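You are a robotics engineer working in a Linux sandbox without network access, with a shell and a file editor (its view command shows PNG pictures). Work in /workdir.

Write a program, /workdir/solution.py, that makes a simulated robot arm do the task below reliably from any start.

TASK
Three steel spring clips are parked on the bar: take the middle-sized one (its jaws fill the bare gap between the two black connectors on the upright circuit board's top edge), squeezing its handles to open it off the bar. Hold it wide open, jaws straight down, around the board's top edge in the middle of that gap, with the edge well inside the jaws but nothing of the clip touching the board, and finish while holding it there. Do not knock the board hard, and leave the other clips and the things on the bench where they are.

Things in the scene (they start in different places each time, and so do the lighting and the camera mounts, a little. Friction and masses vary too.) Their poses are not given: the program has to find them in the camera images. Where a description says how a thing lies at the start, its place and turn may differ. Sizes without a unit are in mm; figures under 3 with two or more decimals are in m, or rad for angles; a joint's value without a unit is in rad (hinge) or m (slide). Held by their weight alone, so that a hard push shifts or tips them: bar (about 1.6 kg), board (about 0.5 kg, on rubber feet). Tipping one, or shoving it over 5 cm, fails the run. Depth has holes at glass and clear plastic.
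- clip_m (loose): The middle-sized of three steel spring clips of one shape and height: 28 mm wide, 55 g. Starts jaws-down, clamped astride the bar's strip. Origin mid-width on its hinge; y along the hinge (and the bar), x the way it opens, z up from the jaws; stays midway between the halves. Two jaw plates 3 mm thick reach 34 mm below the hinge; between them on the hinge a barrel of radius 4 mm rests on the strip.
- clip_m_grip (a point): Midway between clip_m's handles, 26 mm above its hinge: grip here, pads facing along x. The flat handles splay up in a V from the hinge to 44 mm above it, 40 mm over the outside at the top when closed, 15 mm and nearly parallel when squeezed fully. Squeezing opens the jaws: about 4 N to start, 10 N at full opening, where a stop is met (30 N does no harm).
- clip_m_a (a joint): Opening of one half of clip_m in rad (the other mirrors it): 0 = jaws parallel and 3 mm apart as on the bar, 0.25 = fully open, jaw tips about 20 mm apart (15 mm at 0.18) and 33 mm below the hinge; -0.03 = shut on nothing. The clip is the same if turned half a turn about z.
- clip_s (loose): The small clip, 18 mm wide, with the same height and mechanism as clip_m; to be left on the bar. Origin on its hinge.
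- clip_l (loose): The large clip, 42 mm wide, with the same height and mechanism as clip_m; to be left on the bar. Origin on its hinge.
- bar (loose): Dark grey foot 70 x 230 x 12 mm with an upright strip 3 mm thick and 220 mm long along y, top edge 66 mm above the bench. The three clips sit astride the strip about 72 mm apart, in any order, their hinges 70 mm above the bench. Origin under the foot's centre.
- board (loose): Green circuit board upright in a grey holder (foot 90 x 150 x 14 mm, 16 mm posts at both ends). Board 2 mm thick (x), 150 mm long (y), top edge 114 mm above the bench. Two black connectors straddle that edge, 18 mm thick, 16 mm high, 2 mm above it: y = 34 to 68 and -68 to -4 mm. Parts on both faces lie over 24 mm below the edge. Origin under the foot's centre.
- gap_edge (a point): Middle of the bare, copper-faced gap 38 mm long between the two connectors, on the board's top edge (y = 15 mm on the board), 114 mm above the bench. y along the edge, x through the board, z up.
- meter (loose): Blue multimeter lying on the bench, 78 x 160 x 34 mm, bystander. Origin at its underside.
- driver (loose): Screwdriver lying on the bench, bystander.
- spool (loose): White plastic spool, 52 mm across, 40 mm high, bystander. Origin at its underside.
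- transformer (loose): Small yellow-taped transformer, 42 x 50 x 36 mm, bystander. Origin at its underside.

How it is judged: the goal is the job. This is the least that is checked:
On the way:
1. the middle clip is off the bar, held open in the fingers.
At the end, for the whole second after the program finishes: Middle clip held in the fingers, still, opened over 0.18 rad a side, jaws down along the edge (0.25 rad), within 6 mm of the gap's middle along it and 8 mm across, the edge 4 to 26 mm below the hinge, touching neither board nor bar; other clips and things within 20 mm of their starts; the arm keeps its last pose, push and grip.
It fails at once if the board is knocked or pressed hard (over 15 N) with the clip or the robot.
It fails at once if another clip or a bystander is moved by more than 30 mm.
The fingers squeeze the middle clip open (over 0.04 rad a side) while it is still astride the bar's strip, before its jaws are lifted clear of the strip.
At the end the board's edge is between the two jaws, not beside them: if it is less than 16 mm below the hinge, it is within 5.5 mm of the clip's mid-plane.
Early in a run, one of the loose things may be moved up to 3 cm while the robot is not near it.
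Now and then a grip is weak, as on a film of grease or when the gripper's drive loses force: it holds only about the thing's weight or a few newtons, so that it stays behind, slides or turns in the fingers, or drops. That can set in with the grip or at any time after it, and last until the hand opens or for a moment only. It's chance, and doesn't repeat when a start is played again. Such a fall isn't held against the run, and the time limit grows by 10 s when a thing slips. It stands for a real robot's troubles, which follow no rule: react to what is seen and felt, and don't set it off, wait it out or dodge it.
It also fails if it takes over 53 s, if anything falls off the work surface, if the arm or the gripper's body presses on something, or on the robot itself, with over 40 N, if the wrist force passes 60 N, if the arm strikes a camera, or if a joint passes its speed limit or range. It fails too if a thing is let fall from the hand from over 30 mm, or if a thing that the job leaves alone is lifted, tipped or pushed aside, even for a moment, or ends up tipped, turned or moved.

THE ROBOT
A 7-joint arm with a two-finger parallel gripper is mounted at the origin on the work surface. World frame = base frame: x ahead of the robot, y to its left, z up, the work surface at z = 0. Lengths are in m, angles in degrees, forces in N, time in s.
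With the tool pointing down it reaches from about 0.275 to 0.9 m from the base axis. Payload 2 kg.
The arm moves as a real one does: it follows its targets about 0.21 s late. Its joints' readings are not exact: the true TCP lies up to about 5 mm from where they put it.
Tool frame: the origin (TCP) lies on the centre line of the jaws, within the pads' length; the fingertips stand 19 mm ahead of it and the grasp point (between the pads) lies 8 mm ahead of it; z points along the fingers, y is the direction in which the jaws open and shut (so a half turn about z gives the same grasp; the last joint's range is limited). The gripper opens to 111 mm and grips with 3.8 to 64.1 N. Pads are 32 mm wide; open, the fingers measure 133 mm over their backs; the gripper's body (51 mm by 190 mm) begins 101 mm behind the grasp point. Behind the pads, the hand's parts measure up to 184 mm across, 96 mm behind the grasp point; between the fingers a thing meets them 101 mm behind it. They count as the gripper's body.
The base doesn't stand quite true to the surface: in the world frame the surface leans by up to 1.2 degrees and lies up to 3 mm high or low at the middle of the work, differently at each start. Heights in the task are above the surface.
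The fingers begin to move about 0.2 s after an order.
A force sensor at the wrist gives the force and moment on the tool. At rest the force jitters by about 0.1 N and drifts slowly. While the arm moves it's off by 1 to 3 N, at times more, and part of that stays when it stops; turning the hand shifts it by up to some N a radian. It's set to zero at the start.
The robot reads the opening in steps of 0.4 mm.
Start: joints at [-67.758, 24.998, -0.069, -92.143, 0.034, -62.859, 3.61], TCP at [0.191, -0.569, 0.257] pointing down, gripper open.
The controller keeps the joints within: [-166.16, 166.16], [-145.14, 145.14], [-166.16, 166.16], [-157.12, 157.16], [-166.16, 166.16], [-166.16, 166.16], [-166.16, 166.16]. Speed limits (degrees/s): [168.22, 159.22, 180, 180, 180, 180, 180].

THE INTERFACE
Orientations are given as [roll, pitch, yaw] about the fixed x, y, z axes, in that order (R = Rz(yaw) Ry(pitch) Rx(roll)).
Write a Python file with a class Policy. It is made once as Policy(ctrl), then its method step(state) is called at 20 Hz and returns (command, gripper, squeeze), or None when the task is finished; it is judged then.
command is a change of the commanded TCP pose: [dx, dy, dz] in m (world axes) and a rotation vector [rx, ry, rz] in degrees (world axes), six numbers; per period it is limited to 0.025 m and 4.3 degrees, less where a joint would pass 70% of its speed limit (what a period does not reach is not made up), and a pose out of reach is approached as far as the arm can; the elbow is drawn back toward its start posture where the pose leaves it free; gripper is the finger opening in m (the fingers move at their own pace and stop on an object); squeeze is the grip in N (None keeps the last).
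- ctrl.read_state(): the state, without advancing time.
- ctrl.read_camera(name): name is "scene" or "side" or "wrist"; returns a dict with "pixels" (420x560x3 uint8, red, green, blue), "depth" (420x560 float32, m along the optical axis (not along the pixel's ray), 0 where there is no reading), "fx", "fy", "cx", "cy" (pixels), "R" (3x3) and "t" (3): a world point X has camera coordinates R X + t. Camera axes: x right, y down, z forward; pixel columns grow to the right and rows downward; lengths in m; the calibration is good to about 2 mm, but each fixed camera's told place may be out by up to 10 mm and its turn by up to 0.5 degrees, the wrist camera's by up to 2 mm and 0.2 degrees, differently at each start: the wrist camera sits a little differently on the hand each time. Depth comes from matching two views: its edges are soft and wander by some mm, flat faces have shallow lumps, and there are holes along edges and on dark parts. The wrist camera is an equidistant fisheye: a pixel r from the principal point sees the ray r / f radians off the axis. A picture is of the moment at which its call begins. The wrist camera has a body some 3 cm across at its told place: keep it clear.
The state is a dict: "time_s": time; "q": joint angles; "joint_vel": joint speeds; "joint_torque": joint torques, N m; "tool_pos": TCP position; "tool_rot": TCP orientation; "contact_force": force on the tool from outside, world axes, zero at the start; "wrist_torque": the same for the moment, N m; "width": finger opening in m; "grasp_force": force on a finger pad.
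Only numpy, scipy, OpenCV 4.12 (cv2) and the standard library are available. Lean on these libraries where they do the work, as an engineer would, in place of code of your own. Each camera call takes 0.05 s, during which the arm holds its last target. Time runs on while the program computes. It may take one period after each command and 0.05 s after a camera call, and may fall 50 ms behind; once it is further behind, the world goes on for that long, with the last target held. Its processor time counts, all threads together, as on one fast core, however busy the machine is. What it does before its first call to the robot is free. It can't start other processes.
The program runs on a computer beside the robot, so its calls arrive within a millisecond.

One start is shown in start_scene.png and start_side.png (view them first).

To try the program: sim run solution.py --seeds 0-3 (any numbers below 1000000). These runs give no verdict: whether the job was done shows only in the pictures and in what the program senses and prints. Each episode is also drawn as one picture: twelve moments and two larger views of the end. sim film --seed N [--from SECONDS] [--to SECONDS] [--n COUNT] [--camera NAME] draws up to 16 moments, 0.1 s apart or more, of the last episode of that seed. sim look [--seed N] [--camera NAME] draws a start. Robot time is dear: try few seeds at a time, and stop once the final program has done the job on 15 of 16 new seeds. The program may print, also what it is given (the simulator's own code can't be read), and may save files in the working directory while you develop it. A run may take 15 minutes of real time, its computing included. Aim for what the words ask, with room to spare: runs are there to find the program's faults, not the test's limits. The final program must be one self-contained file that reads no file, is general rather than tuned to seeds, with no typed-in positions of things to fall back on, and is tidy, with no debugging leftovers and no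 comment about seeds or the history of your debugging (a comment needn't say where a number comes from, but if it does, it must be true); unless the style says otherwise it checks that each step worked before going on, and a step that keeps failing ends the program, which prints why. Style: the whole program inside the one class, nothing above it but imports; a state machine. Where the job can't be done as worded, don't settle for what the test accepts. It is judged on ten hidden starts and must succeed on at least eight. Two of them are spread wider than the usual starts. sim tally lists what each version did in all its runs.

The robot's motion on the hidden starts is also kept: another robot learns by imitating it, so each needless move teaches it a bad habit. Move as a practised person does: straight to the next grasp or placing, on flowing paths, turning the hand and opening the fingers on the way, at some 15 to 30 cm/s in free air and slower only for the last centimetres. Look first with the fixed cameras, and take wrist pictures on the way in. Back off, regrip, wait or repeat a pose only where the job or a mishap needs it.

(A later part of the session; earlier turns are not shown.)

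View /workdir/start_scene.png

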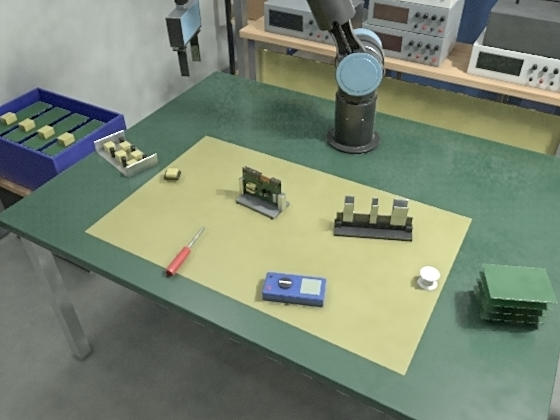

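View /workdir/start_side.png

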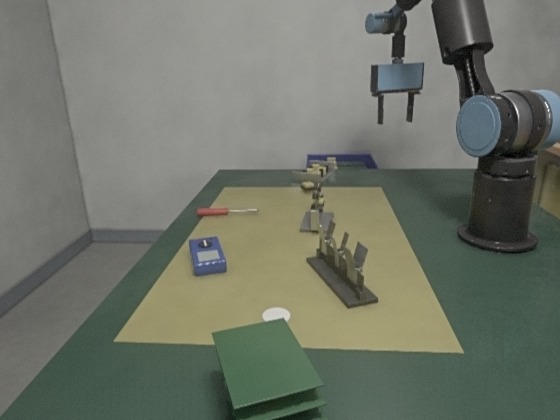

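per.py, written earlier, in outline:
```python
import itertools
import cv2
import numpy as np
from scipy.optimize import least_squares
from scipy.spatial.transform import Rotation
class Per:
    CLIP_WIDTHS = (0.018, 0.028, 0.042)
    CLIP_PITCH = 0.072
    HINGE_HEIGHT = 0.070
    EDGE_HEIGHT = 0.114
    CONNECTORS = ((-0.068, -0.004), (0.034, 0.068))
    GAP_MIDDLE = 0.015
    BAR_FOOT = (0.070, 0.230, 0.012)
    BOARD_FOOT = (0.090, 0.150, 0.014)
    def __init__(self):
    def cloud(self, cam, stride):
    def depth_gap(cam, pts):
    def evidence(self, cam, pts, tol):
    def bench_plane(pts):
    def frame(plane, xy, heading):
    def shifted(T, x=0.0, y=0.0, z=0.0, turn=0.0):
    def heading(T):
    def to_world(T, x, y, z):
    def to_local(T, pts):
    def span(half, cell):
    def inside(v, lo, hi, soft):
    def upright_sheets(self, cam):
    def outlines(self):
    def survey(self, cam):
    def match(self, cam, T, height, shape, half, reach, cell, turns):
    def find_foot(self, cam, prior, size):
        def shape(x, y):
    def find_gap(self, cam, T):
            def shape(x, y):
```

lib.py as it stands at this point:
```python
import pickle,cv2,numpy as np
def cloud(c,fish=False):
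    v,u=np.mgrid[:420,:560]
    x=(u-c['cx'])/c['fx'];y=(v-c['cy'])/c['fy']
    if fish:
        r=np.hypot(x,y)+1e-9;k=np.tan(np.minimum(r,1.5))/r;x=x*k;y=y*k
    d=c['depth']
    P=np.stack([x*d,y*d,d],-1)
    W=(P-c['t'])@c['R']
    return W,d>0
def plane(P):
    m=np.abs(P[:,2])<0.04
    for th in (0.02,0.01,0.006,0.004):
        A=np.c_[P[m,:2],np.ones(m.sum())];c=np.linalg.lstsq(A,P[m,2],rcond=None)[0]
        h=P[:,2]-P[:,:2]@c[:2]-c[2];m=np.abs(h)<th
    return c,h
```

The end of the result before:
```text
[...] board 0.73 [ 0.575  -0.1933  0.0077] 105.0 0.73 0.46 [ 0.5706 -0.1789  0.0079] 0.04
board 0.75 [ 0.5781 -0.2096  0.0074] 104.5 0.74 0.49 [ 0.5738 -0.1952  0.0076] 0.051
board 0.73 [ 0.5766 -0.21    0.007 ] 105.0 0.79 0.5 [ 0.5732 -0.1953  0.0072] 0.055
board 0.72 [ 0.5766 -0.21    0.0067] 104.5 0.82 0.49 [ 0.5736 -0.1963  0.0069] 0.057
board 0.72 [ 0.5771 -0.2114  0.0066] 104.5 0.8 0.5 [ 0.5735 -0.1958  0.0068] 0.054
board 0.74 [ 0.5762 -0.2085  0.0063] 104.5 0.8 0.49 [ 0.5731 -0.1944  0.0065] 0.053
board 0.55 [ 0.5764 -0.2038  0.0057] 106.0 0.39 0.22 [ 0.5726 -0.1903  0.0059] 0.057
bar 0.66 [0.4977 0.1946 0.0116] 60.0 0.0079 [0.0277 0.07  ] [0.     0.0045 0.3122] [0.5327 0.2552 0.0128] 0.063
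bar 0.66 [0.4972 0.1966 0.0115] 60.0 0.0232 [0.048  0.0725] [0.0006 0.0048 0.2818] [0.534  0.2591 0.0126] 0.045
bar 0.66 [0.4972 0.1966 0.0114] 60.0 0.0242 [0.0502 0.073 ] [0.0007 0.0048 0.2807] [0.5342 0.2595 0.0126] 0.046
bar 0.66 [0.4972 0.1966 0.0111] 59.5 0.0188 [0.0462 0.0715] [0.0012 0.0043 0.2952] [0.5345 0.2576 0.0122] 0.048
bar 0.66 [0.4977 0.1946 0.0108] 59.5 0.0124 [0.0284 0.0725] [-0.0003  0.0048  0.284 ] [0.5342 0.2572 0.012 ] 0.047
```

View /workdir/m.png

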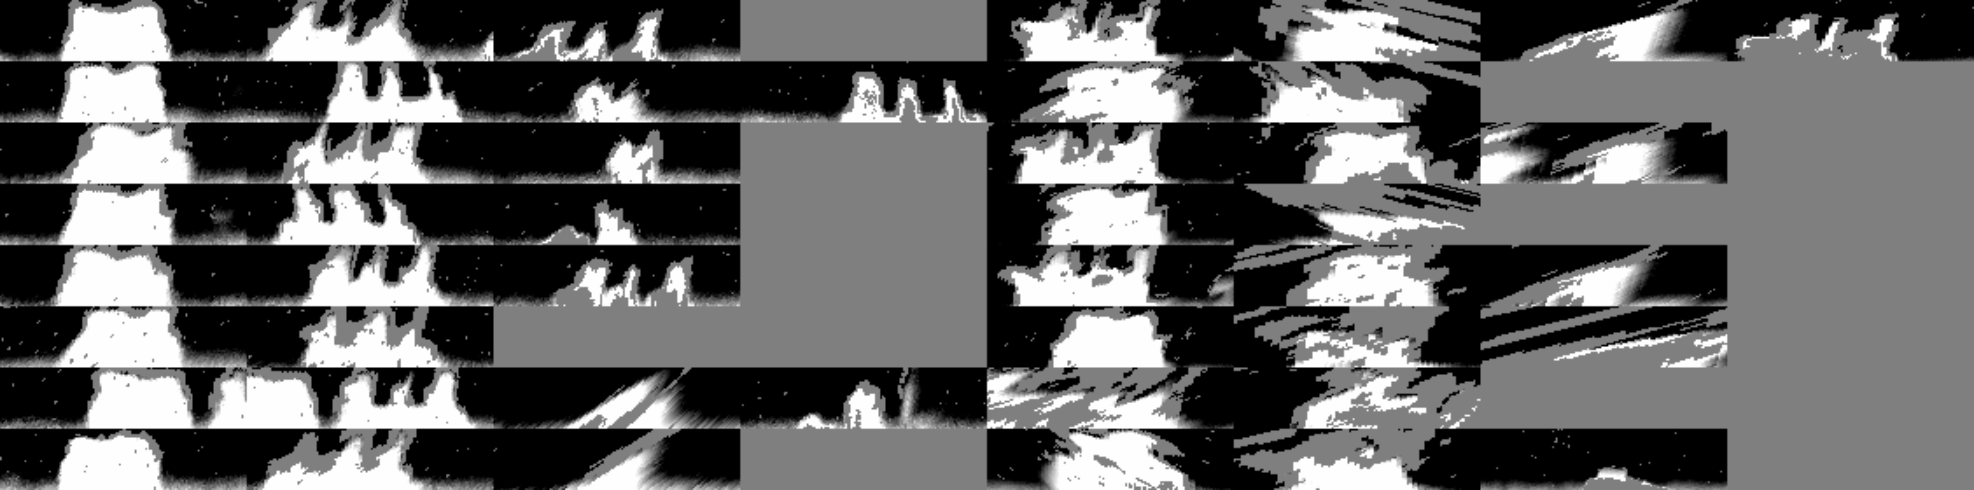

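```bash
cd /workdir; cat > t2.py <<'E'
from per import *
import pickle
np.set_printoptions(precision=4,suppress=True,linewidth=160)
P=Per()
log,pics=pickle.load(open('ex0.pkl','rb'))
for tag,st,c in pics:
    c['name']='wrist';p=P.cloud(c,1);pl=P.bench_plane(p[np.hypot(p[:,0]-.5,p[:,1]+.25)<.3]);h=p[:,2]-p[:,:2]@pl[:2]-pl[2]
    o=[]
    for ctr,r in (((.52,-.41),.07),((.73,.12),.12)):
        k=(np.linalg.norm(p[:,:2]-ctr,axis=1)<r)&(h>.03)&(h<.042)
        o.append((k.sum(),np.percentile(p[k,:2],[3,97],axis=0).mean(0) if k.sum() else 0))
    print(tag,round(st['time_s'],2),o)
E
python3 t2.py
```

```text
mv 0.5 [(np.int64(290), array([ 0.5326, -0.4129])), (np.int64(0), 0)]
mv 1.05 [(np.int64(376), array([ 0.5333, -0.4139])), (np.int64(0), 0)]
mv 1.6 [(np.int64(652), array([ 0.5361, -0.4104])), (np.int64(0), 0)]
mv 2.15 [(np.int64(761), array([ 0.5376, -0.4087])), (np.int64(9), array([0.7744, 0.0297]))]
mv 2.7 [(np.int64(705), array([ 0.5382, -0.4072])), (np.int64(35), array([0.7742, 0.055 ]))]
h 3.3 [(np.int64(720), array([ 0.5379, -0.4073])), (np.int64(41), array([0.7621, 0.0485]))]
h 4.55 [(np.int64(901), array([ 0.5375, -0.4073])), (np.int64(5), array([0.7838, 0.0331]))]
h 5.8 [(np.int64(743), array([ 0.5354, -0.4027])), (np.int64(0), 0)]
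mv 6.3 [(np.int64(566), array([ 0.5348, -0.4003])), (np.int64(0), 0)]
mv 6.85 [(np.int64(0), 0), (np.int64(9), array([0.7314, 0.0214]))]
mv 7.4 [(np.int64(0), 0), (np.int64(2433), array([0.7246, 0.0717]))]
mv 7.95 [(np.int64(0), 0), (np.int64(4538), array([0.7283, 0.115 ]))]
mv 8.5 [(np.int64(0), 0), (np.int64(4276), array([0.7292, 0.1174]))]
h 9.1 [(np.int64(0), 0), (np.int64(4257), array([0.7292, 0.118 ]))]
h 10.35 [(np.int64(0), 0), (np.int64(4663), array([0.7271, 0.1163]))]
h 11.6 [(np.int64(0), 0), (np.int64(4469), array([0.7261, 0.1038]))]
```

```bash
cd /workdir; cat > v1.py <<'E'
import numpy as np, sys
from scipy.spatial.transform import Rotation
sys.path.insert(0,'/workdir')
from per import Per
import cv2
class Policy(Per):
    def __init__(self, ctrl):
        super().__init__(); cv2.setNumThreads(1)
        self.ctrl=ctrl; self.state='survey'; self.dbg=[]; self.opening=0.07; self.t_prev=None; self.t_pic=-1; self.t0=0
        self.vel=np.zeros(3); self.spin=np.zeros(3); self.fixes=0; self.bias=np.zeros(3)
    def picture(self,name):
        self.t_pic=self.now
        cam=dict(self.ctrl.read_camera(name),name=name)
        if name=='wrist':
            p=(self.cloud(cam,2)-self.s['tool_pos'])@self.rot.as_matrix()
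            p=p[(abs(p[:,0])<.010)&(p[:,2]>-.015)&(p[:,2]<.010)&(abs(abs(p[:,1])-self.s['width']/2)<.006)]
            if self.s['width']>.05: self.bias[1]=(np.median(p[p[:,1]>0,1])+np.median(p[p[:,1]<0,1]))/2; print('bias',self.bias[1])
            cam['t']=cam['t']+cam['R']@self.rot.apply(self.bias)
        return cam
    def enter(self,s):
        print(round(self.now,2),s,self.s['width'],self.s['grasp_force']); self.state=s; self.t0=self.now; self.fixes=0
    def step(self,s):
        self.s=s; self.now=s['time_s']; self.rot=Rotation.from_euler('xyz',s['tool_rot'],degrees=True)
        if self.t_prev is None: self.pos=s['tool_pos'].copy(); self.ori=self.rot; self.t_prev=self.now-.05
        self.dt=min(self.now-self.t_prev,.1); self.t_prev=self.now
        self.move=np.zeros(6)
        getattr(self,'do_'+self.state)()
        if self.state=='done' or self.now>25: return None
        return self.move,self.opening,28.
    def hand(self,T,height,yaw):
        y=T[:3,1]*np.sign(T[:2,1]@[np.cos(yaw),np.sin(yaw)]); z=-T[:3,2]
        return T[:3,3]+T[:3,2]*height, Rotation.from_matrix(np.c_[y,np.cross(z,y),z])
    def chase(self,err,vel,top,acc):
        d=np.linalg.norm(err)+1e-12; lag=acc*.12
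        want=err/d*min(top,np.sqrt(2*acc*d+lag**2)-lag)
        dv=want-vel
        return vel+dv*min(1,1.6*acc*self.dt/(np.linalg.norm(dv)+1e-12))
    def steer(self,p,R,vxy,vz):
        self.vel[:2]=self.chase(p[:2]-self.pos[:2],self.vel[:2],vxy,.45)
        self.vel[2:]=self.chase(p[2:]-self.pos[2:],self.vel[2:],vz,.4)
        self.spin=self.chase((R*self.ori.inv()).as_rotvec(degrees=True),self.spin,min(45,vxy*400+5),120)
        d=self.vel*self.dt; d*=min(1,.024/(np.linalg.norm(d)+1e-12)); r=self.spin*self.dt; r*=min(1,4.2/(np.linalg.norm(r)+1e-12))
        self.pos=self.pos+d; self.ori=Rotation.from_rotvec(r,degrees=True)*self.ori; self.move=np.r_[d,r]
    def do_survey(self):
        f=self.survey(self.picture('scene'))
        b=max((x for x in f if x[1]=='board'),key=lambda x:x[0])
        a=max((x for x in f if x[1]=='bar' and np.linalg.norm(x[4][:2,3]-b[4][:2,3])>.1),key=lambda x:x[0])
        self.bar,self.board=a[4],b[4]; self.clip=self.shifted(a[4],y=a[3]); self.gap=self.shifted(b[4],y=b[3])
        yaw0=np.radians(self.s['tool_rot'][2]); opts=[]
        def ok(T):
            az=np.arctan2(T[1,3],T[0,3]); return [y for y in self.heading(T)+np.pi*np.arange(-2,3) if abs(az-y)<np.radians(156)]
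        _,self.yaw_clip,self.yaw_gap=min((abs(a-yaw0)+1.5*abs(b-a),a,b) for a in ok(self.clip) for b in ok(self.gap))
        self.enter('reach')
    def do_reach(self):
        p,R=self.hand(self.clip,.104,self.yaw_clip)
        if np.linalg.norm(self.s['tool_pos'][:2]-p[:2])<.13 and self.s['tool_pos'][2]>p[2]+.025 and self.now-self.t_pic>.22:
            cam=self.picture('wrist')
            sc,T=self.find_foot(cam,self.bar,self.BAR_FOOT)
            if sc>.3:
                m,own,fit,G=self.find_clip(cam,T)
                print(round(self.now,2),'bar',round(sc,2),round(m,3),own.round(3),fit.round(4),G[:3,3].round(4),np.degrees(self.heading(G)).round(1))
                if m>.008 and own[0]>.035: self.bar,self.clip=T,G; self.fixes+=1
        d=np.linalg.norm(self.pos[:2]-p[:2])
        up=max(np.interp(d,[.002,.006,.03,.2],[0,.045,.1,.15]),[.09,.06,0][min(self.fixes,2)])
        self.steer(p+[0,0,up],R,.26,np.interp(self.pos[2]-p[2],[.02,.07],[.07,.18]))
        if np.linalg.norm(self.s['tool_pos']-p)<.003: self.opening=0.; self.enter('squeeze')
    def do_squeeze(self):
        p,R=self.hand(self.clip,.104,self.yaw_clip); self.steer(p,R,.05,.05)
        if self.s['width']<.019 and self.s['grasp_force']>15 or self.now-self.t0>2: self.picture('wrist'); self.enter('carry')
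    def do_carry(self):
        p0,_=self.hand(self.clip,.104,self.yaw_clip)
        p,R=self.hand(self.gap,.114+.017+.034,self.yaw_gap)
        near=np.linalg.norm(self.s['tool_pos'][:2]-p[:2])<.10
        if self.now-self.t_pic>(.22 if near else .5):
            cam=self.picture('wrist')
            if near and self.s['tool_pos'][2]>p[2]+.025:
                sc,T=self.find_foot(cam,self.board,self.BOARD_FOOT)
                a,b,G=self.find_gap(cam,T)
                print(round(self.now,2),'board',round(sc,2),round(a,2),round(b,2),G[:3,3].round(4),np.degrees(self.heading(G)).round(1))
                if sc>.3 and a>.3 and a-b>.08: self.board,self.gap=T,G; self.fixes+=1
        d=np.linalg.norm(self.pos[:2]-p[:2])
        up=max(np.interp(d,[.001,.003,.02,.08],[0,.025,.05,.07]),[.06,.04,0][min(self.fixes,2)])
        lift=self.pos[2]-p0[2]
        self.steer(p+[0,0,up],R,np.interp(lift,[.035,.09],[0,.26]),np.interp(lift,[0,.03],[.08,.22]) if d>.05 else np.interp(self.pos[2]-p[2],[.02,.05],[.04,.12]))
        if np.linalg.norm(self.s['tool_pos']-p)<.001: self.enter('hold')
    def do_hold(self):
        if self.now-self.t0>.2:
            self.picture('wrist'); self.picture('side'); self.picture('scene'); self.enter('done')
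E
cat > rec.py <<'E'
import sys,pickle,os,importlib,time
sys.path.insert(0,'/workdir')
mod=importlib.import_module(open('/workdir/which.txt').read().strip())
class Tap:
    def __init__(s,c): s.c=c;s.pics=[];s.st=None
    def read_state(s): return s.c.read_state()
    def read_camera(s,n):
        c=s.c.read_camera(n);s.pics.append((n,s.st,c,s.p.state));return c
class Policy:
    def __init__(s,c): s.t=Tap(c);s.p=mod.Policy(s.t);s.t.p=s.p;s.log=[]
    def step(s,st):
        s.t.st=st
        try: r=s.p.step(st)
        except Exception:
            import traceback;print(traceback.format_exc());r=None
        s.log.append((st,r,s.p.state,s.p.pos.copy()))
        if r is None:
            k=len(os.listdir('/workdir/r'));print('rec',k)
            pickle.dump((s.log,s.t.pics),open('/workdir/r/%d.pkl'%k,'wb'))
        return r
E
mkdir -p r; echo v1 > which.txt; sim run rec.py --seeds 0-2
```

```text
seed 0: ran (11.25 s)
  peaks (forces smoothed over 0.04 s; joint_speed as a share of its limit): {'wrist_N': 13.56, 'joint_speed': 0.41}
  printed:
    0.0 reach 0.111219 0.0
    bias 0.001054142273262778
    3.4 bar 0.66 0.016 [0.045 0.073] [-1.00e-04  5.30e-03  2.95e-01] [0.5358 0.258  0.013 ] 60.0
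    bias 0.0013658041060815584
    3.65 bar 0.65 0.018 [0.049 0.074] [-0.0005  0.0045  0.3022] [0.5363 0.2594 0.0129] 59.9
    bias 0.0012448025881396443
    3.9 bar 0.63 0.03 [0.053 0.074] [-0.0005  0.0048  0.2876] [0.537  0.2596 0.0126] 59.4
    bias 0.0010749135300301797
    4.15 bar 0.61 0.026 [0.052 0.076] [-0.0008  0.0047  0.286 ] [0.5357 0.2592 0.0124] 59.9
    bias 0.0011720929601422153
    4.4 bar 0.6 0.03 [0.054 0.076] [-0.0006  0.0049  0.2817] [0.5359 0.2591 0.0121] 59.9
    5.0 squeeze 0.069954 0.0
    5.45 carry 0.015327 28.65184396505356
    7.6 board 0.74 0.78 0.43 [ 0.5741 -0.1924  0.007 ] 105.3
    7.85 board 0.76 0.74 0.41 [ 0.5745 -0.1944  0.0072] 103.8
    8.1 board 0.73 0.59 0.33 [ 0.5753 -0.1952  0.0073] 105.3
    8.35 board 0.68 0.47 0.29 [ 0.5745 -0.196   0.0073] 105.3
    8.6 board 0.66 0.46 0.32 [ 0.5744 -0.1955  0.0072] 105.3
    9.55 hold 0.015327 27.843185663223267
    9.8 done 0.015327 27.84322679042816
    rec 1
seed 1: ran (10.0 s)
  peaks (forces smoothed over 0.04 s; joint_speed as a share of its limit): {'wrist_N': 17.57, 'joint_speed': 0.36}
  printed:
    0.0 reach 0.111219 0.0
    bias -0.0006648412600974846
    2.1 bar 0.47 0.013 [ 0.04  -0.002] [-0.0004  0.0063  0.2486] [ 0.5864 -0.1745  0.0046] -61.1
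    bias -0.0006178029744168465
    2.35 bar 0.61 0.013 [ 0.038 -0.002] [-0.0006  0.0048  0.2899] [ 0.5861 -0.1735  0.0044] -61.1
    bias -0.0006405955821444445
    2.6 bar 0.64 0.03 [ 0.053 -0.003] [-0.0006  0.0062  0.2494] [ 0.5859 -0.1731  0.0042] -61.1
    bias -0.0007250633400883236
    2.85 bar 0.65 0.03 [ 0.054 -0.002] [-3.000e-04  4.200e-03  3.107e-01] [ 0.5858 -0.1737  0.0041] -61.6
    bias -0.0004681547596022094
    3.1 bar 0.64 0.029 [ 0.054 -0.002] [0.0009 0.0048 0.2831] [ 0.5864 -0.174   0.0041] -61.7
    3.7 squeeze 0.069954 0.0
    4.15 carry 0.015327 28.047457337379456
    6.25 board 0.45 0.28 0.22 [0.6268 0.2451 0.0034] 83.0
    6.5 board 0.59 0.37 0.3 [0.6256 0.2472 0.0032] 84.5
    6.75 board 0.66 0.53 0.35 [0.6261 0.2467 0.003 ] 84.5
    7.0 board 0.68 0.56 0.32 [0.6262 0.2477 0.0029] 84.5
    7.25 board 0.68 0.49 0.3 [0.6257 0.2477 0.003 ] 84.5
    8.35 hold 0.015327 27.810274958610535
    8.55 done 0.015327 27.81014621257782
    rec 0
seed 2: ran (9.4 s)
  peaks (forces smoothed over 0.04 s; joint_speed as a share of its limit): {'wrist_N': 14.98, 'joint_speed': 0.37}
  printed:
    0.0 reach 0.111219 0.0
    bias 0.0011217772498205644
    2.9 bar 0.51 0.004 [ 0.045 -0.07 ] [3.000e-04 2.600e-03 3.501e-01] [0.5521 0.1022 0.0026] 64.1
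    bias 0.0012754765874103055
    3.15 bar 0.59 0.021 [ 0.052 -0.07 ] [-0.0007  0.0054  0.2717] [0.5518 0.1025 0.0025] 64.6
    bias 0.0012254334452626338
    3.4 bar 0.67 0.012 [ 0.052 -0.07 ] [-0.0005  0.0041  0.2941] [0.5513 0.1027 0.0024] 64.1
    bias 0.0012191692871851637
    3.65 bar 0.64 0.014 [ 0.052 -0.07 ] [-0.0008  0.0044  0.2963] [0.5514 0.1021 0.0025] 64.6
    bias 0.001280661277002701
    3.9 bar 0.55 0.02 [ 0.054 -0.07 ] [2.000e-04 4.500e-03 2.909e-01] [0.5515 0.1015 0.0025] 64.1
    4.45 squeeze 0.069954 0.0
    4.9 carry 0.015327 27.994544550914355
    5.9 board 0.63 0.86 0.48 [ 0.5787 -0.0654 -0.0007] 62.0
    6.15 board 0.73 0.84 0.52 [ 5.798e-01 -6.650e-02 -4.000e-04] 61.9
    6.4 board 0.73 0.67 0.34 [ 5.794e-01 -6.740e-02 -2.000e-04] 61.9
    6.65 board 0.7 0.53 0.33 [ 0.5807 -0.067  -0.    ] 61.9
    6.9 board 0.68 0.5 0.34 [ 5.805e-01 -6.750e-02  1.000e-04] 61.9
    7.75 hold 0.015327 27.809309363365173
    7.95 done 0.015327 27.809255719184875
    rec 2
seed 0 drawn, picture: /workdir/pics/film_12_0.png
seed 1 drawn, picture: /workdir/pics/film_12_1.png
seed 2 drawn, picture: /workdir/pics/film_12_2.png
3 run
```

View /workdir/pics/film_12_0.png

```bash
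cd /workdir; cat > v3.py <<'E'
from lib import *
import sys
from scipy.spatial.transform import Rotation as Ro
np.set_printoptions(precision=4,suppress=True,linewidth=160)
rows=[]
for k in sys.argv[1:]:
    log,pics=pickle.load(open(f'r/{k}.pkl','rb'))
    w=[p for p in pics if p[0]=='wrist' and p[3]!='reach'];row=[]
    for n,st,c,_ in (w[0],w[2],w[-1]):
        W,ok=cloud(c,True);T=(W-st['tool_pos'])@Ro.from_euler('xyz',st['tool_rot'],degrees=True).as_matrix()
        b=cv2.applyColorMap(np.where(ok,np.clip((T[...,2]+.02)/.11*255,1,255),0).astype(np.uint8),cv2.COLORMAP_TURBO)
        row+=[c['pixels'][170:340,240:335,::-1],b[170:340,240:335]]
    rows.append(np.hstack(row))
cv2.imwrite('m.png',cv2.resize(np.vstack(rows),None,fx=3.4,fy=3.4,interpolation=cv2.INTER_CUBIC))
log,pics=pickle.load(open(f'r/{sys.argv[1]}.pkl','rb'))
for st,r,s,p in log:
    if s!='reach' or st['tool_pos'][2]<.13: print(round(st['time_s'],2),s,p,st['tool_pos'],round(st['width'],4),round(st['grasp_force'],1),st['contact_force'].round(1),st['wrist_torque'].round(2))
E
python3 v3.py 0 1 2
```

View /workdir/m.png

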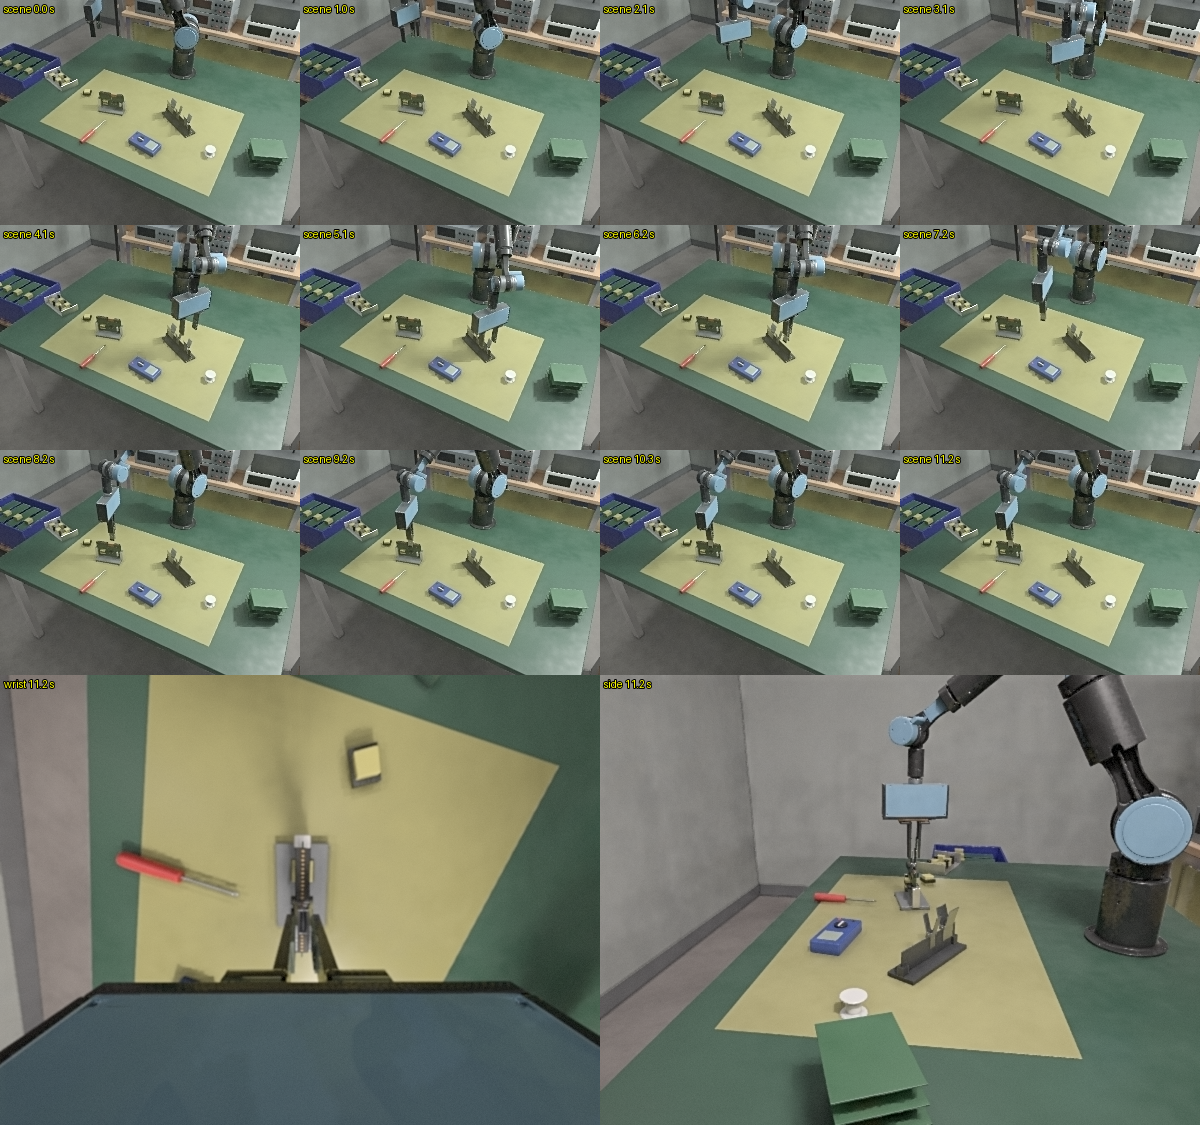

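```text
3.3 reach [ 0.5876 -0.1744  0.1123] [ 0.5865 -0.1749  0.1299] 0.07 0.0 [-0.1  0.4 -0.2] [0.02 0.01 0.01]
3.35 reach [ 0.5876 -0.1744  0.1109] [ 0.5871 -0.1748  0.1264] 0.07 0.0 [-0.4 -0.3 -0.2] [ 0.01 -0.03 -0.01]
3.4 reach [ 0.5876 -0.1744  0.11  ] [ 0.5875 -0.1748  0.1228] 0.07 0.0 [ 0.4 -0.2  0.1] [-0.01 -0.04  0.01]
3.45 reach [ 0.5876 -0.1744  0.1093] [ 0.5875 -0.1748  0.1194] 0.07 0.0 [0.1 0.3 0.3] [-0.   -0.02  0.  ]
3.5 reach [ 0.5877 -0.1744  0.1088] [ 0.5874 -0.1748  0.1165] 0.07 0.0 [-0.1  0.3 -0.5] [ 0.   -0.01 -0.  ]
3.55 reach [ 0.5877 -0.1744  0.1086] [ 0.5873 -0.1747  0.1142] 0.07 0.0 [ 0.1  0.4 -0.6] [ 0.01 -0.02  0.  ]
3.6 reach [ 0.5877 -0.1744  0.1084] [ 0.5874 -0.1746  0.1125] 0.07 0.0 [ 0.2  0.2 -0.7] [ 0.   -0.03 -0.  ]
3.65 reach [ 0.5877 -0.1744  0.1083] [ 0.5875 -0.1746  0.1113] 0.07 0.0 [ 0.2  0.2 -0.6] [ 0.02 -0.01  0.01]
3.7 squeeze [ 0.5877 -0.1744  0.1082] [ 0.5876 -0.1746  0.1106] 0.07 0.0 [ 0.1  0.1 -0.4] [ 0.02 -0.01 -0.01]
3.75 squeeze [ 0.5877 -0.1744  0.1082] [ 0.5876 -0.1746  0.1101] 0.07 0.0 [ 0.5  0.3 -0.2] [ 0.01 -0.01  0.01]
3.8 squeeze [ 0.5877 -0.1744  0.1081] [ 0.5876 -0.1746  0.1098] 0.07 0.0 [ 0.3  0.3 -0.1] [-0.   -0.02  0.02]
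3.85 squeeze [ 0.5877 -0.1744  0.1081] [ 0.5876 -0.1745  0.1095] 0.07 0.0 [ 0.2  0.4 -0.3] [ 0.01 -0.   -0.  ]
3.9 squeeze [ 0.5877 -0.1744  0.1081] [ 0.5874 -0.1745  0.1092] 0.07 0.0 [-0.1  0.3 -0.1] [ 0.01 -0.02 -0.01]
3.95 squeeze [ 0.5877 -0.1744  0.1081] [ 0.5872 -0.1744  0.109 ] 0.0637 0.0 [-0.   0.1 -0.3] [ 0.02 -0.02  0.01]
4.0 squeeze [ 0.5877 -0.1744  0.1081] [ 0.587  -0.1744  0.1088] 0.0523 0.0 [ 0.   0.3 -0.1] [0. 0. 0.]
4.05 squeeze [ 0.5877 -0.1744  0.1081] [ 0.587  -0.1744  0.1086] 0.0385 1.6 [-0.2  0.8  1.3] [ 0.13 -0.16  0.01]
4.1 squeeze [ 0.5877 -0.1744  0.1081] [ 0.5879 -0.1747  0.1092] 0.0244 8.4 [-0.7  2.2 17.6] [0.43 0.15 0.  ]
4.15 carry [ 0.5877 -0.1744  0.1081] [ 0.5889 -0.1751  0.1098] 0.0153 28.0 [ 0.2 -0.  12.2] [-0.3  -0.12  0.01]
4.25 carry [ 0.5877 -0.1744  0.1145] [ 0.5892 -0.1754  0.11  ] 0.0153 27.8 [ 1.3 -0.5  7.9] [-0.2  -0.31  0.01]
4.3 carry [ 0.5877 -0.1744  0.1193] [ 0.5892 -0.1754  0.11  ] 0.0153 27.8 [ 1.3 -0.4  7.9] [-0.19 -0.32  0.01]
4.35 carry [ 0.5877 -0.1744  0.1257] [ 0.5892 -0.1754  0.11  ] 0.0153 27.8 [ 1.1 -0.9  4.8] [-0.32 -0.26 -0.  ]
4.4 carry [ 0.5877 -0.1744  0.1337] [ 0.5886 -0.175   0.1103] 0.0153 27.8 [ 0.5  0.1 -0.3] [-0.03 -0.09  0.01]
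4.45 carry [ 0.5877 -0.1744  0.1433] [ 0.5869 -0.1744  0.1115] 0.0153 27.8 [-0.3  0.2 -1.2] [0.03 0.02 0.01]
4.5 carry [ 0.5877 -0.1744  0.1543] [ 0.586  -0.174   0.1145] 0.0153 27.8 [-0.1  0.6 -1.2] [0.02 0.01 0.01]
4.55 carry [ 0.5878 -0.1725  0.1643] [ 0.5859 -0.174   0.1196] 0.0153 27.8 [ 1.   0.3 -1.1] [ 0.01 -0.01 -0.  ]
4.6 carry [ 0.5881 -0.1689  0.1736] [ 0.5863 -0.1741  0.1268] 0.0153 27.8 [ 0.8 -0.2 -0.8] [ 0.01 -0.03  0.  ]
4.65 carry [ 0.5885 -0.1635  0.182 ] [ 0.5869 -0.1743  0.1355] 0.0153 27.8 [ 1.1 -0.7 -0.8] [-0.   -0.02 -0.01]
4.7 carry [ 0.589  -0.1562  0.1896] [ 0.5874 -0.1741  0.1451] 0.0153 27.8 [ 1.  -1.2 -1.5] [-0.02 -0.03  0.  ]
4.8 carry [ 0.5904 -0.136   0.2024] [ 0.5884 -0.1713  0.1643] 0.0153 27.8 [-0.1 -0.3  0.7] [-0.02 -0.01  0.  ]
4.85 carry [ 0.5914 -0.1234  0.2078] [ 0.589  -0.1689  0.1723] 0.0153 27.8 [ 0.7 -0.2  0.3] [-0.04 -0.03  0.01]
4.9 carry [ 0.5923 -0.1104  0.2124] [ 0.5892 -0.1652  0.1791] 0.0153 27.8 [ 0.  -1.2 -0.8] [-0.13 -0.01  0.02]
4.95 carry [ 0.5932 -0.0974  0.2163] [ 0.589  -0.1588  0.186 ] 0.0153 27.8 [-1.2 -2.3 -1.1] [-0.15  0.03 -0.01]
5.0 carry [ 0.5942 -0.0845  0.2195] [ 0.5895 -0.1496  0.1932] 0.0153 27.8 [-1.  -1.8  0.3] [-0.1   0.02  0.  ]
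5.05 carry [ 0.5951 -0.0715  0.2222] [ 0.5906 -0.1382  0.2001] 0.0153 27.8 [-1.3 -1.  -0.5] [-0.05 -0.    0.01]
5.1 carry [ 0.5961 -0.0585  0.2242] [ 0.592  -0.1254  0.2064] 0.0153 27.8 [-0.   0.2 -0.2] [-0.02 -0.02  0.02]
5.15 carry [ 0.597  -0.0456  0.2258] [ 0.5933 -0.1121  0.2117] 0.0153 27.8 [ 0.2 -0.7  0.3] [-0.01 -0.01  0.01]
5.2 carry [ 0.598  -0.0326  0.227 ] [ 0.5944 -0.0987  0.2162] 0.0153 27.8 [-0.5  0.1  0.1] [ 0.01 -0.02 -0.03]
5.25 carry [ 0.5989 -0.0196  0.2279] [ 0.5954 -0.0855  0.2197] 0.0153 27.8 [-0.1  0.8 -1.9] [ 0.02 -0.02  0.  ]
5.35 carry [0.6006 0.0043 0.2289] [ 0.5972 -0.0597  0.2247] 0.0153 27.8 [-0.4 -0.4 -0. ] [ 0.1  -0.02 -0.  ]
5.4 carry [0.6016 0.0172 0.2291] [ 0.5979 -0.0485  0.2262] 0.0153 27.8 [-0.5  0.  -1.2] [ 0.08 -0.02 -0.01]
5.45 carry [0.6025 0.0302 0.2292] [ 0.5985 -0.0383  0.2274] 0.0153 27.8 [ 0.3 -0.7 -0.9] [-0.06  0.    0.01]
5.5 carry [0.6035 0.0432 0.2293] [ 0.5992 -0.027   0.2284] 0.0153 27.8 [-0.5 -1.7 -0.6] [-0.1  -0.   -0.01]
5.55 carry [0.6044 0.0561 0.2293] [ 0.6003 -0.0139  0.2296] 0.0153 27.8 [ 0.8 -1.   0.1] [-0.06  0.   -0.01]
5.6 carry [0.6053 0.0691 0.2293] [0.6015 0.0002 0.2307] 0.0153 27.8 [ 0.1  1.  -1.1] [ 0.02 -0.03 -0.01]
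5.65 carry [0.6063 0.0821 0.2293] [0.6025 0.0141 0.2316] 0.0153 27.8 [ 0.9  0.2 -1.3] [ 0.04 -0.01 -0.01]
5.7 carry [0.6072 0.095  0.2293] [0.6035 0.0275 0.2321] 0.0153 27.8 [-0.8 -0.4 -1.2] [ 0.01 -0.02  0.01]
5.75 carry [0.6082 0.108  0.2294] [0.6043 0.041  0.2323] 0.0153 27.8 [-0.1  1.7 -1.1] [-0.   -0.01  0.01]
5.8 carry [0.6091 0.121  0.2294] [0.6052 0.0544 0.2324] 0.0153 27.8 [ 0.   0.2 -0.9] [ 0.02 -0.01 -0.01]
5.9 carry [0.6108 0.1449 0.2294] [0.607  0.0802 0.2323] 0.0153 27.8 [-0.8  1.2 -0.7] [ 0.09 -0.02 -0.  ]
5.95 carry [0.6118 0.1579 0.2294] [0.6076 0.0914 0.2322] 0.0153 27.8 [-1.   0.7 -1.1] [ 0.07 -0.02 -0.  ]
6.0 carry [0.6127 0.1702 0.2294] [0.6082 0.1014 0.2322] 0.0153 27.8 [-1.3 -1.8 -0.3] [-0.07  0.02  0.01]
6.05 carry [0.6135 0.1815 0.2294] [0.6092 0.1126 0.2325] 0.0153 27.8 [ 0.1 -2.1  0.3] [-0.1  -0.01  0.01]
6.1 carry [0.6143 0.192  0.2286] [0.6105 0.1258 0.2328] 0.0153 27.8 [-0.4 -0.2 -0.3] [-0.03 -0.01  0.  ]
6.15 carry [0.6149 0.2015 0.2271] [0.6118 0.14   0.2328] 0.0153 27.8 [ 0.4  0.4 -0.6] [ 0.02 -0.03 -0.  ]
6.2 carry [0.6156 0.2101 0.2251] [0.6127 0.1539 0.2327] 0.0153 27.8 [-0.6  1.2 -0.1] [ 0.05 -0.02 -0.  ]
6.25 carry [0.6161 0.2178 0.2234] [0.6134 0.1669 0.2323] 0.0153 27.8 [-0.1  1.4  0.4] [ 0.07 -0.01 -0.02]
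6.35 carry [0.6171 0.2314 0.2207] [0.6147 0.1892 0.2307] 0.0153 27.8 [-0.6  1.  -0.9] [ 0.12 -0.03 -0.02]
6.4 carry [0.6175 0.2365 0.2202] [0.6151 0.1977 0.2294] 0.0153 27.8 [-0.1  1.7 -0.1] [ 0.09 -0.02 -0.01]
6.45 carry [0.6178 0.2408 0.2199] [0.6154 0.2046 0.228 ] 0.0153 27.8 [ 0.  -0.3 -1. ] [-0.01  0.02  0.  ]
6.5 carry [0.6181 0.2444 0.2197] [0.6161 0.2115 0.2265] 0.0153 27.8 [-0.1 -0.9 -0.9] [-0.04  0.    0.  ]
6.6 carry [0.6185 0.2501 0.2194] [0.6173 0.2263 0.2232] 0.0153 27.8 [-0.2  0.7 -1.1] [ 0.07 -0.04 -0.01]
6.65 carry [0.6186 0.2517 0.2194] [0.6174 0.2322 0.2217] 0.0153 27.8 [-0.2  0.2 -0.8] [ 0.08 -0.01 -0.  ]
6.7 carry [0.6187 0.2528 0.2194] [0.6174 0.2366 0.2206] 0.0153 27.8 [-1.2 -0.9 -0.5] [0.04 0.   0.01]
6.75 carry [0.6187 0.2536 0.2178] [0.6176 0.2404 0.2202] 0.0153 27.8 [-0.  -0.  -0.5] [ 0.03 -0.   -0.01]
6.85 carry [0.6236 0.2498 0.2125] [0.6184 0.2468 0.2202] 0.0153 27.8 [-0.2  0.6 -0.9] [ 0.04 -0.01 -0.01]
6.9 carry [0.6251 0.2485 0.2111] [0.6186 0.2491 0.2201] 0.0153 27.8 [-0.2  0.2 -0.7] [ 0.05 -0.02 -0.01]
6.95 carry [0.6262 0.2476 0.21  ] [0.6188 0.2505 0.2197] 0.0153 27.8 [-0.9  0.6 -0.1] [ 0.06  0.01 -0.01]
7.0 carry [0.6271 0.2469 0.2074] [0.6194 0.251  0.2187] 0.0153 27.8 [-0.7  0.2 -0.1] [ 0.04  0.03 -0.01]
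7.1 carry [0.6283 0.2467 0.1982] [0.6225 0.25   0.2147] 0.0153 27.8 [-0.4  0.4 -0.4] [ 0.03 -0.03 -0.  ]
7.15 carry [0.6285 0.2466 0.1948] [0.6238 0.2488 0.2126] 0.0153 27.8 [-0.4  0.7 -0.5] [ 0.01 -0.01  0.  ]
7.2 carry [0.6286 0.2466 0.1919] [0.6251 0.2477 0.2105] 0.0153 27.8 [-1.  -0.2 -0.6] [-0.05  0.03 -0.01]
7.25 carry [0.6287 0.2466 0.1894] [0.6269 0.2471 0.208 ] 0.0153 27.8 [-0.1 -0.3 -0.2] [-0.01 -0.03 -0.01]
7.35 carry [0.6283 0.2466 0.185 ] [0.6286 0.2466 0.2006] 0.0153 27.8 [-0.7 -0.5 -0.4] [-0.   -0.04 -0.01]
7.4 carry [0.6283 0.2466 0.183 ] [0.6284 0.2464 0.1969] 0.0153 27.8 [-0.4 -0.6 -0.8] [-0.   -0.01 -0.01]
7.45 carry [0.6283 0.2466 0.181 ] [0.6282 0.2464 0.1939] 0.0153 27.8 [-0.1 -0.  -0.1] [ 0.01 -0.01 -0.01]
7.5 carry [0.6283 0.2466 0.179 ] [0.6283 0.2465 0.1912] 0.0153 27.8 [-0.2 -0.2 -0.1] [ 0.01 -0.02 -0.  ]
7.6 carry [0.6283 0.2466 0.175 ] [0.6283 0.2465 0.1863] 0.0153 27.8 [-0.2 -0.  -0.8] [ 0.01 -0.03 -0.01]
7.65 carry [0.6283 0.2466 0.173 ] [0.6282 0.2464 0.1845] 0.0153 27.8 [-0.3 -0.4 -0.5] [ 0.01 -0.02 -0.  ]
7.7 carry [0.6283 0.2466 0.1714] [0.6283 0.2465 0.1828] 0.0153 27.8 [-0.3 -0.3 -0.2] [-0.01  0.01  0.01]
7.75 carry [0.6283 0.2466 0.1703] [0.6285 0.2466 0.1809] 0.0153 27.8 [-0.3 -0.6  0.2] [-0.01 -0.02 -0.01]
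7.85 carry [0.6283 0.2466 0.1686] [0.6284 0.2466 0.1765] 0.0153 27.8 [-0.6  0.4 -0.7] [-0.01 -0.03 -0.  ]
7.9 carry [0.6283 0.2466 0.1684] [0.6282 0.2465 0.1746] 0.0153 27.8 [-0.4 -0.1 -0.6] [0.01 0.   0.  ]
7.95 carry [0.6283 0.2466 0.1682] [0.6281 0.2464 0.173 ] 0.0153 27.8 [ 0.1 -0.  -0.3] [ 0.01 -0.01 -0.01]
8.0 carry [0.6283 0.2466 0.1681] [0.6282 0.2464 0.1717] 0.0153 27.8 [-0.3 -0.  -0.3] [-0.01 -0.01  0.01]
8.1 carry [0.6283 0.2466 0.168 ] [0.6281 0.2467 0.1699] 0.0153 27.8 [-0.4  0.  -0.4] [ 0.   -0.03 -0.01]
8.15 carry [0.6283 0.2466 0.168 ] [0.6281 0.2467 0.1694] 0.0153 27.8 [-0.1 -0.1 -0.4] [0.01 0.01 0.  ]
8.2 carry [0.6283 0.2466 0.168 ] [0.6281 0.2468 0.1692] 0.0153 27.8 [-0.1  0.2 -0.6] [-0.   -0.01  0.  ]
8.25 carry [0.6283 0.2466 0.168 ] [0.6282 0.2468 0.169 ] 0.0153 27.8 [-0.3  0.  -0.5] [-0.01 -0.01 -0.  ]
8.35 hold [0.6283 0.2466 0.168 ] [0.6282 0.2467 0.1688] 0.0153 27.8 [-0.3 -0.  -0.5] [-0.01  0.   -0.01]
8.4 hold [0.6283 0.2466 0.168 ] [0.6283 0.2467 0.1688] 0.0153 27.8 [-0.1 -0.  -0.3] [-0.01 -0.02  0.  ]
8.45 hold [0.6283 0.2466 0.168 ] [0.6283 0.2466 0.1687] 0.0153 27.8 [-0.1  0.  -0.5] [-0.   -0.02 -0.  ]
8.5 hold [0.6283 0.2466 0.168 ] [0.6283 0.2466 0.1687] 0.0153 27.8 [-0.1 -0.  -0.4] [ 0.   -0.01 -0.02]
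8.55 done [0.6283 0.2466 0.168 ] [0.6283 0.2466 0.1686] 0.0153 27.8 [-0.2  0.1 -0.4] [ 0.   -0.02 -0.01]
```

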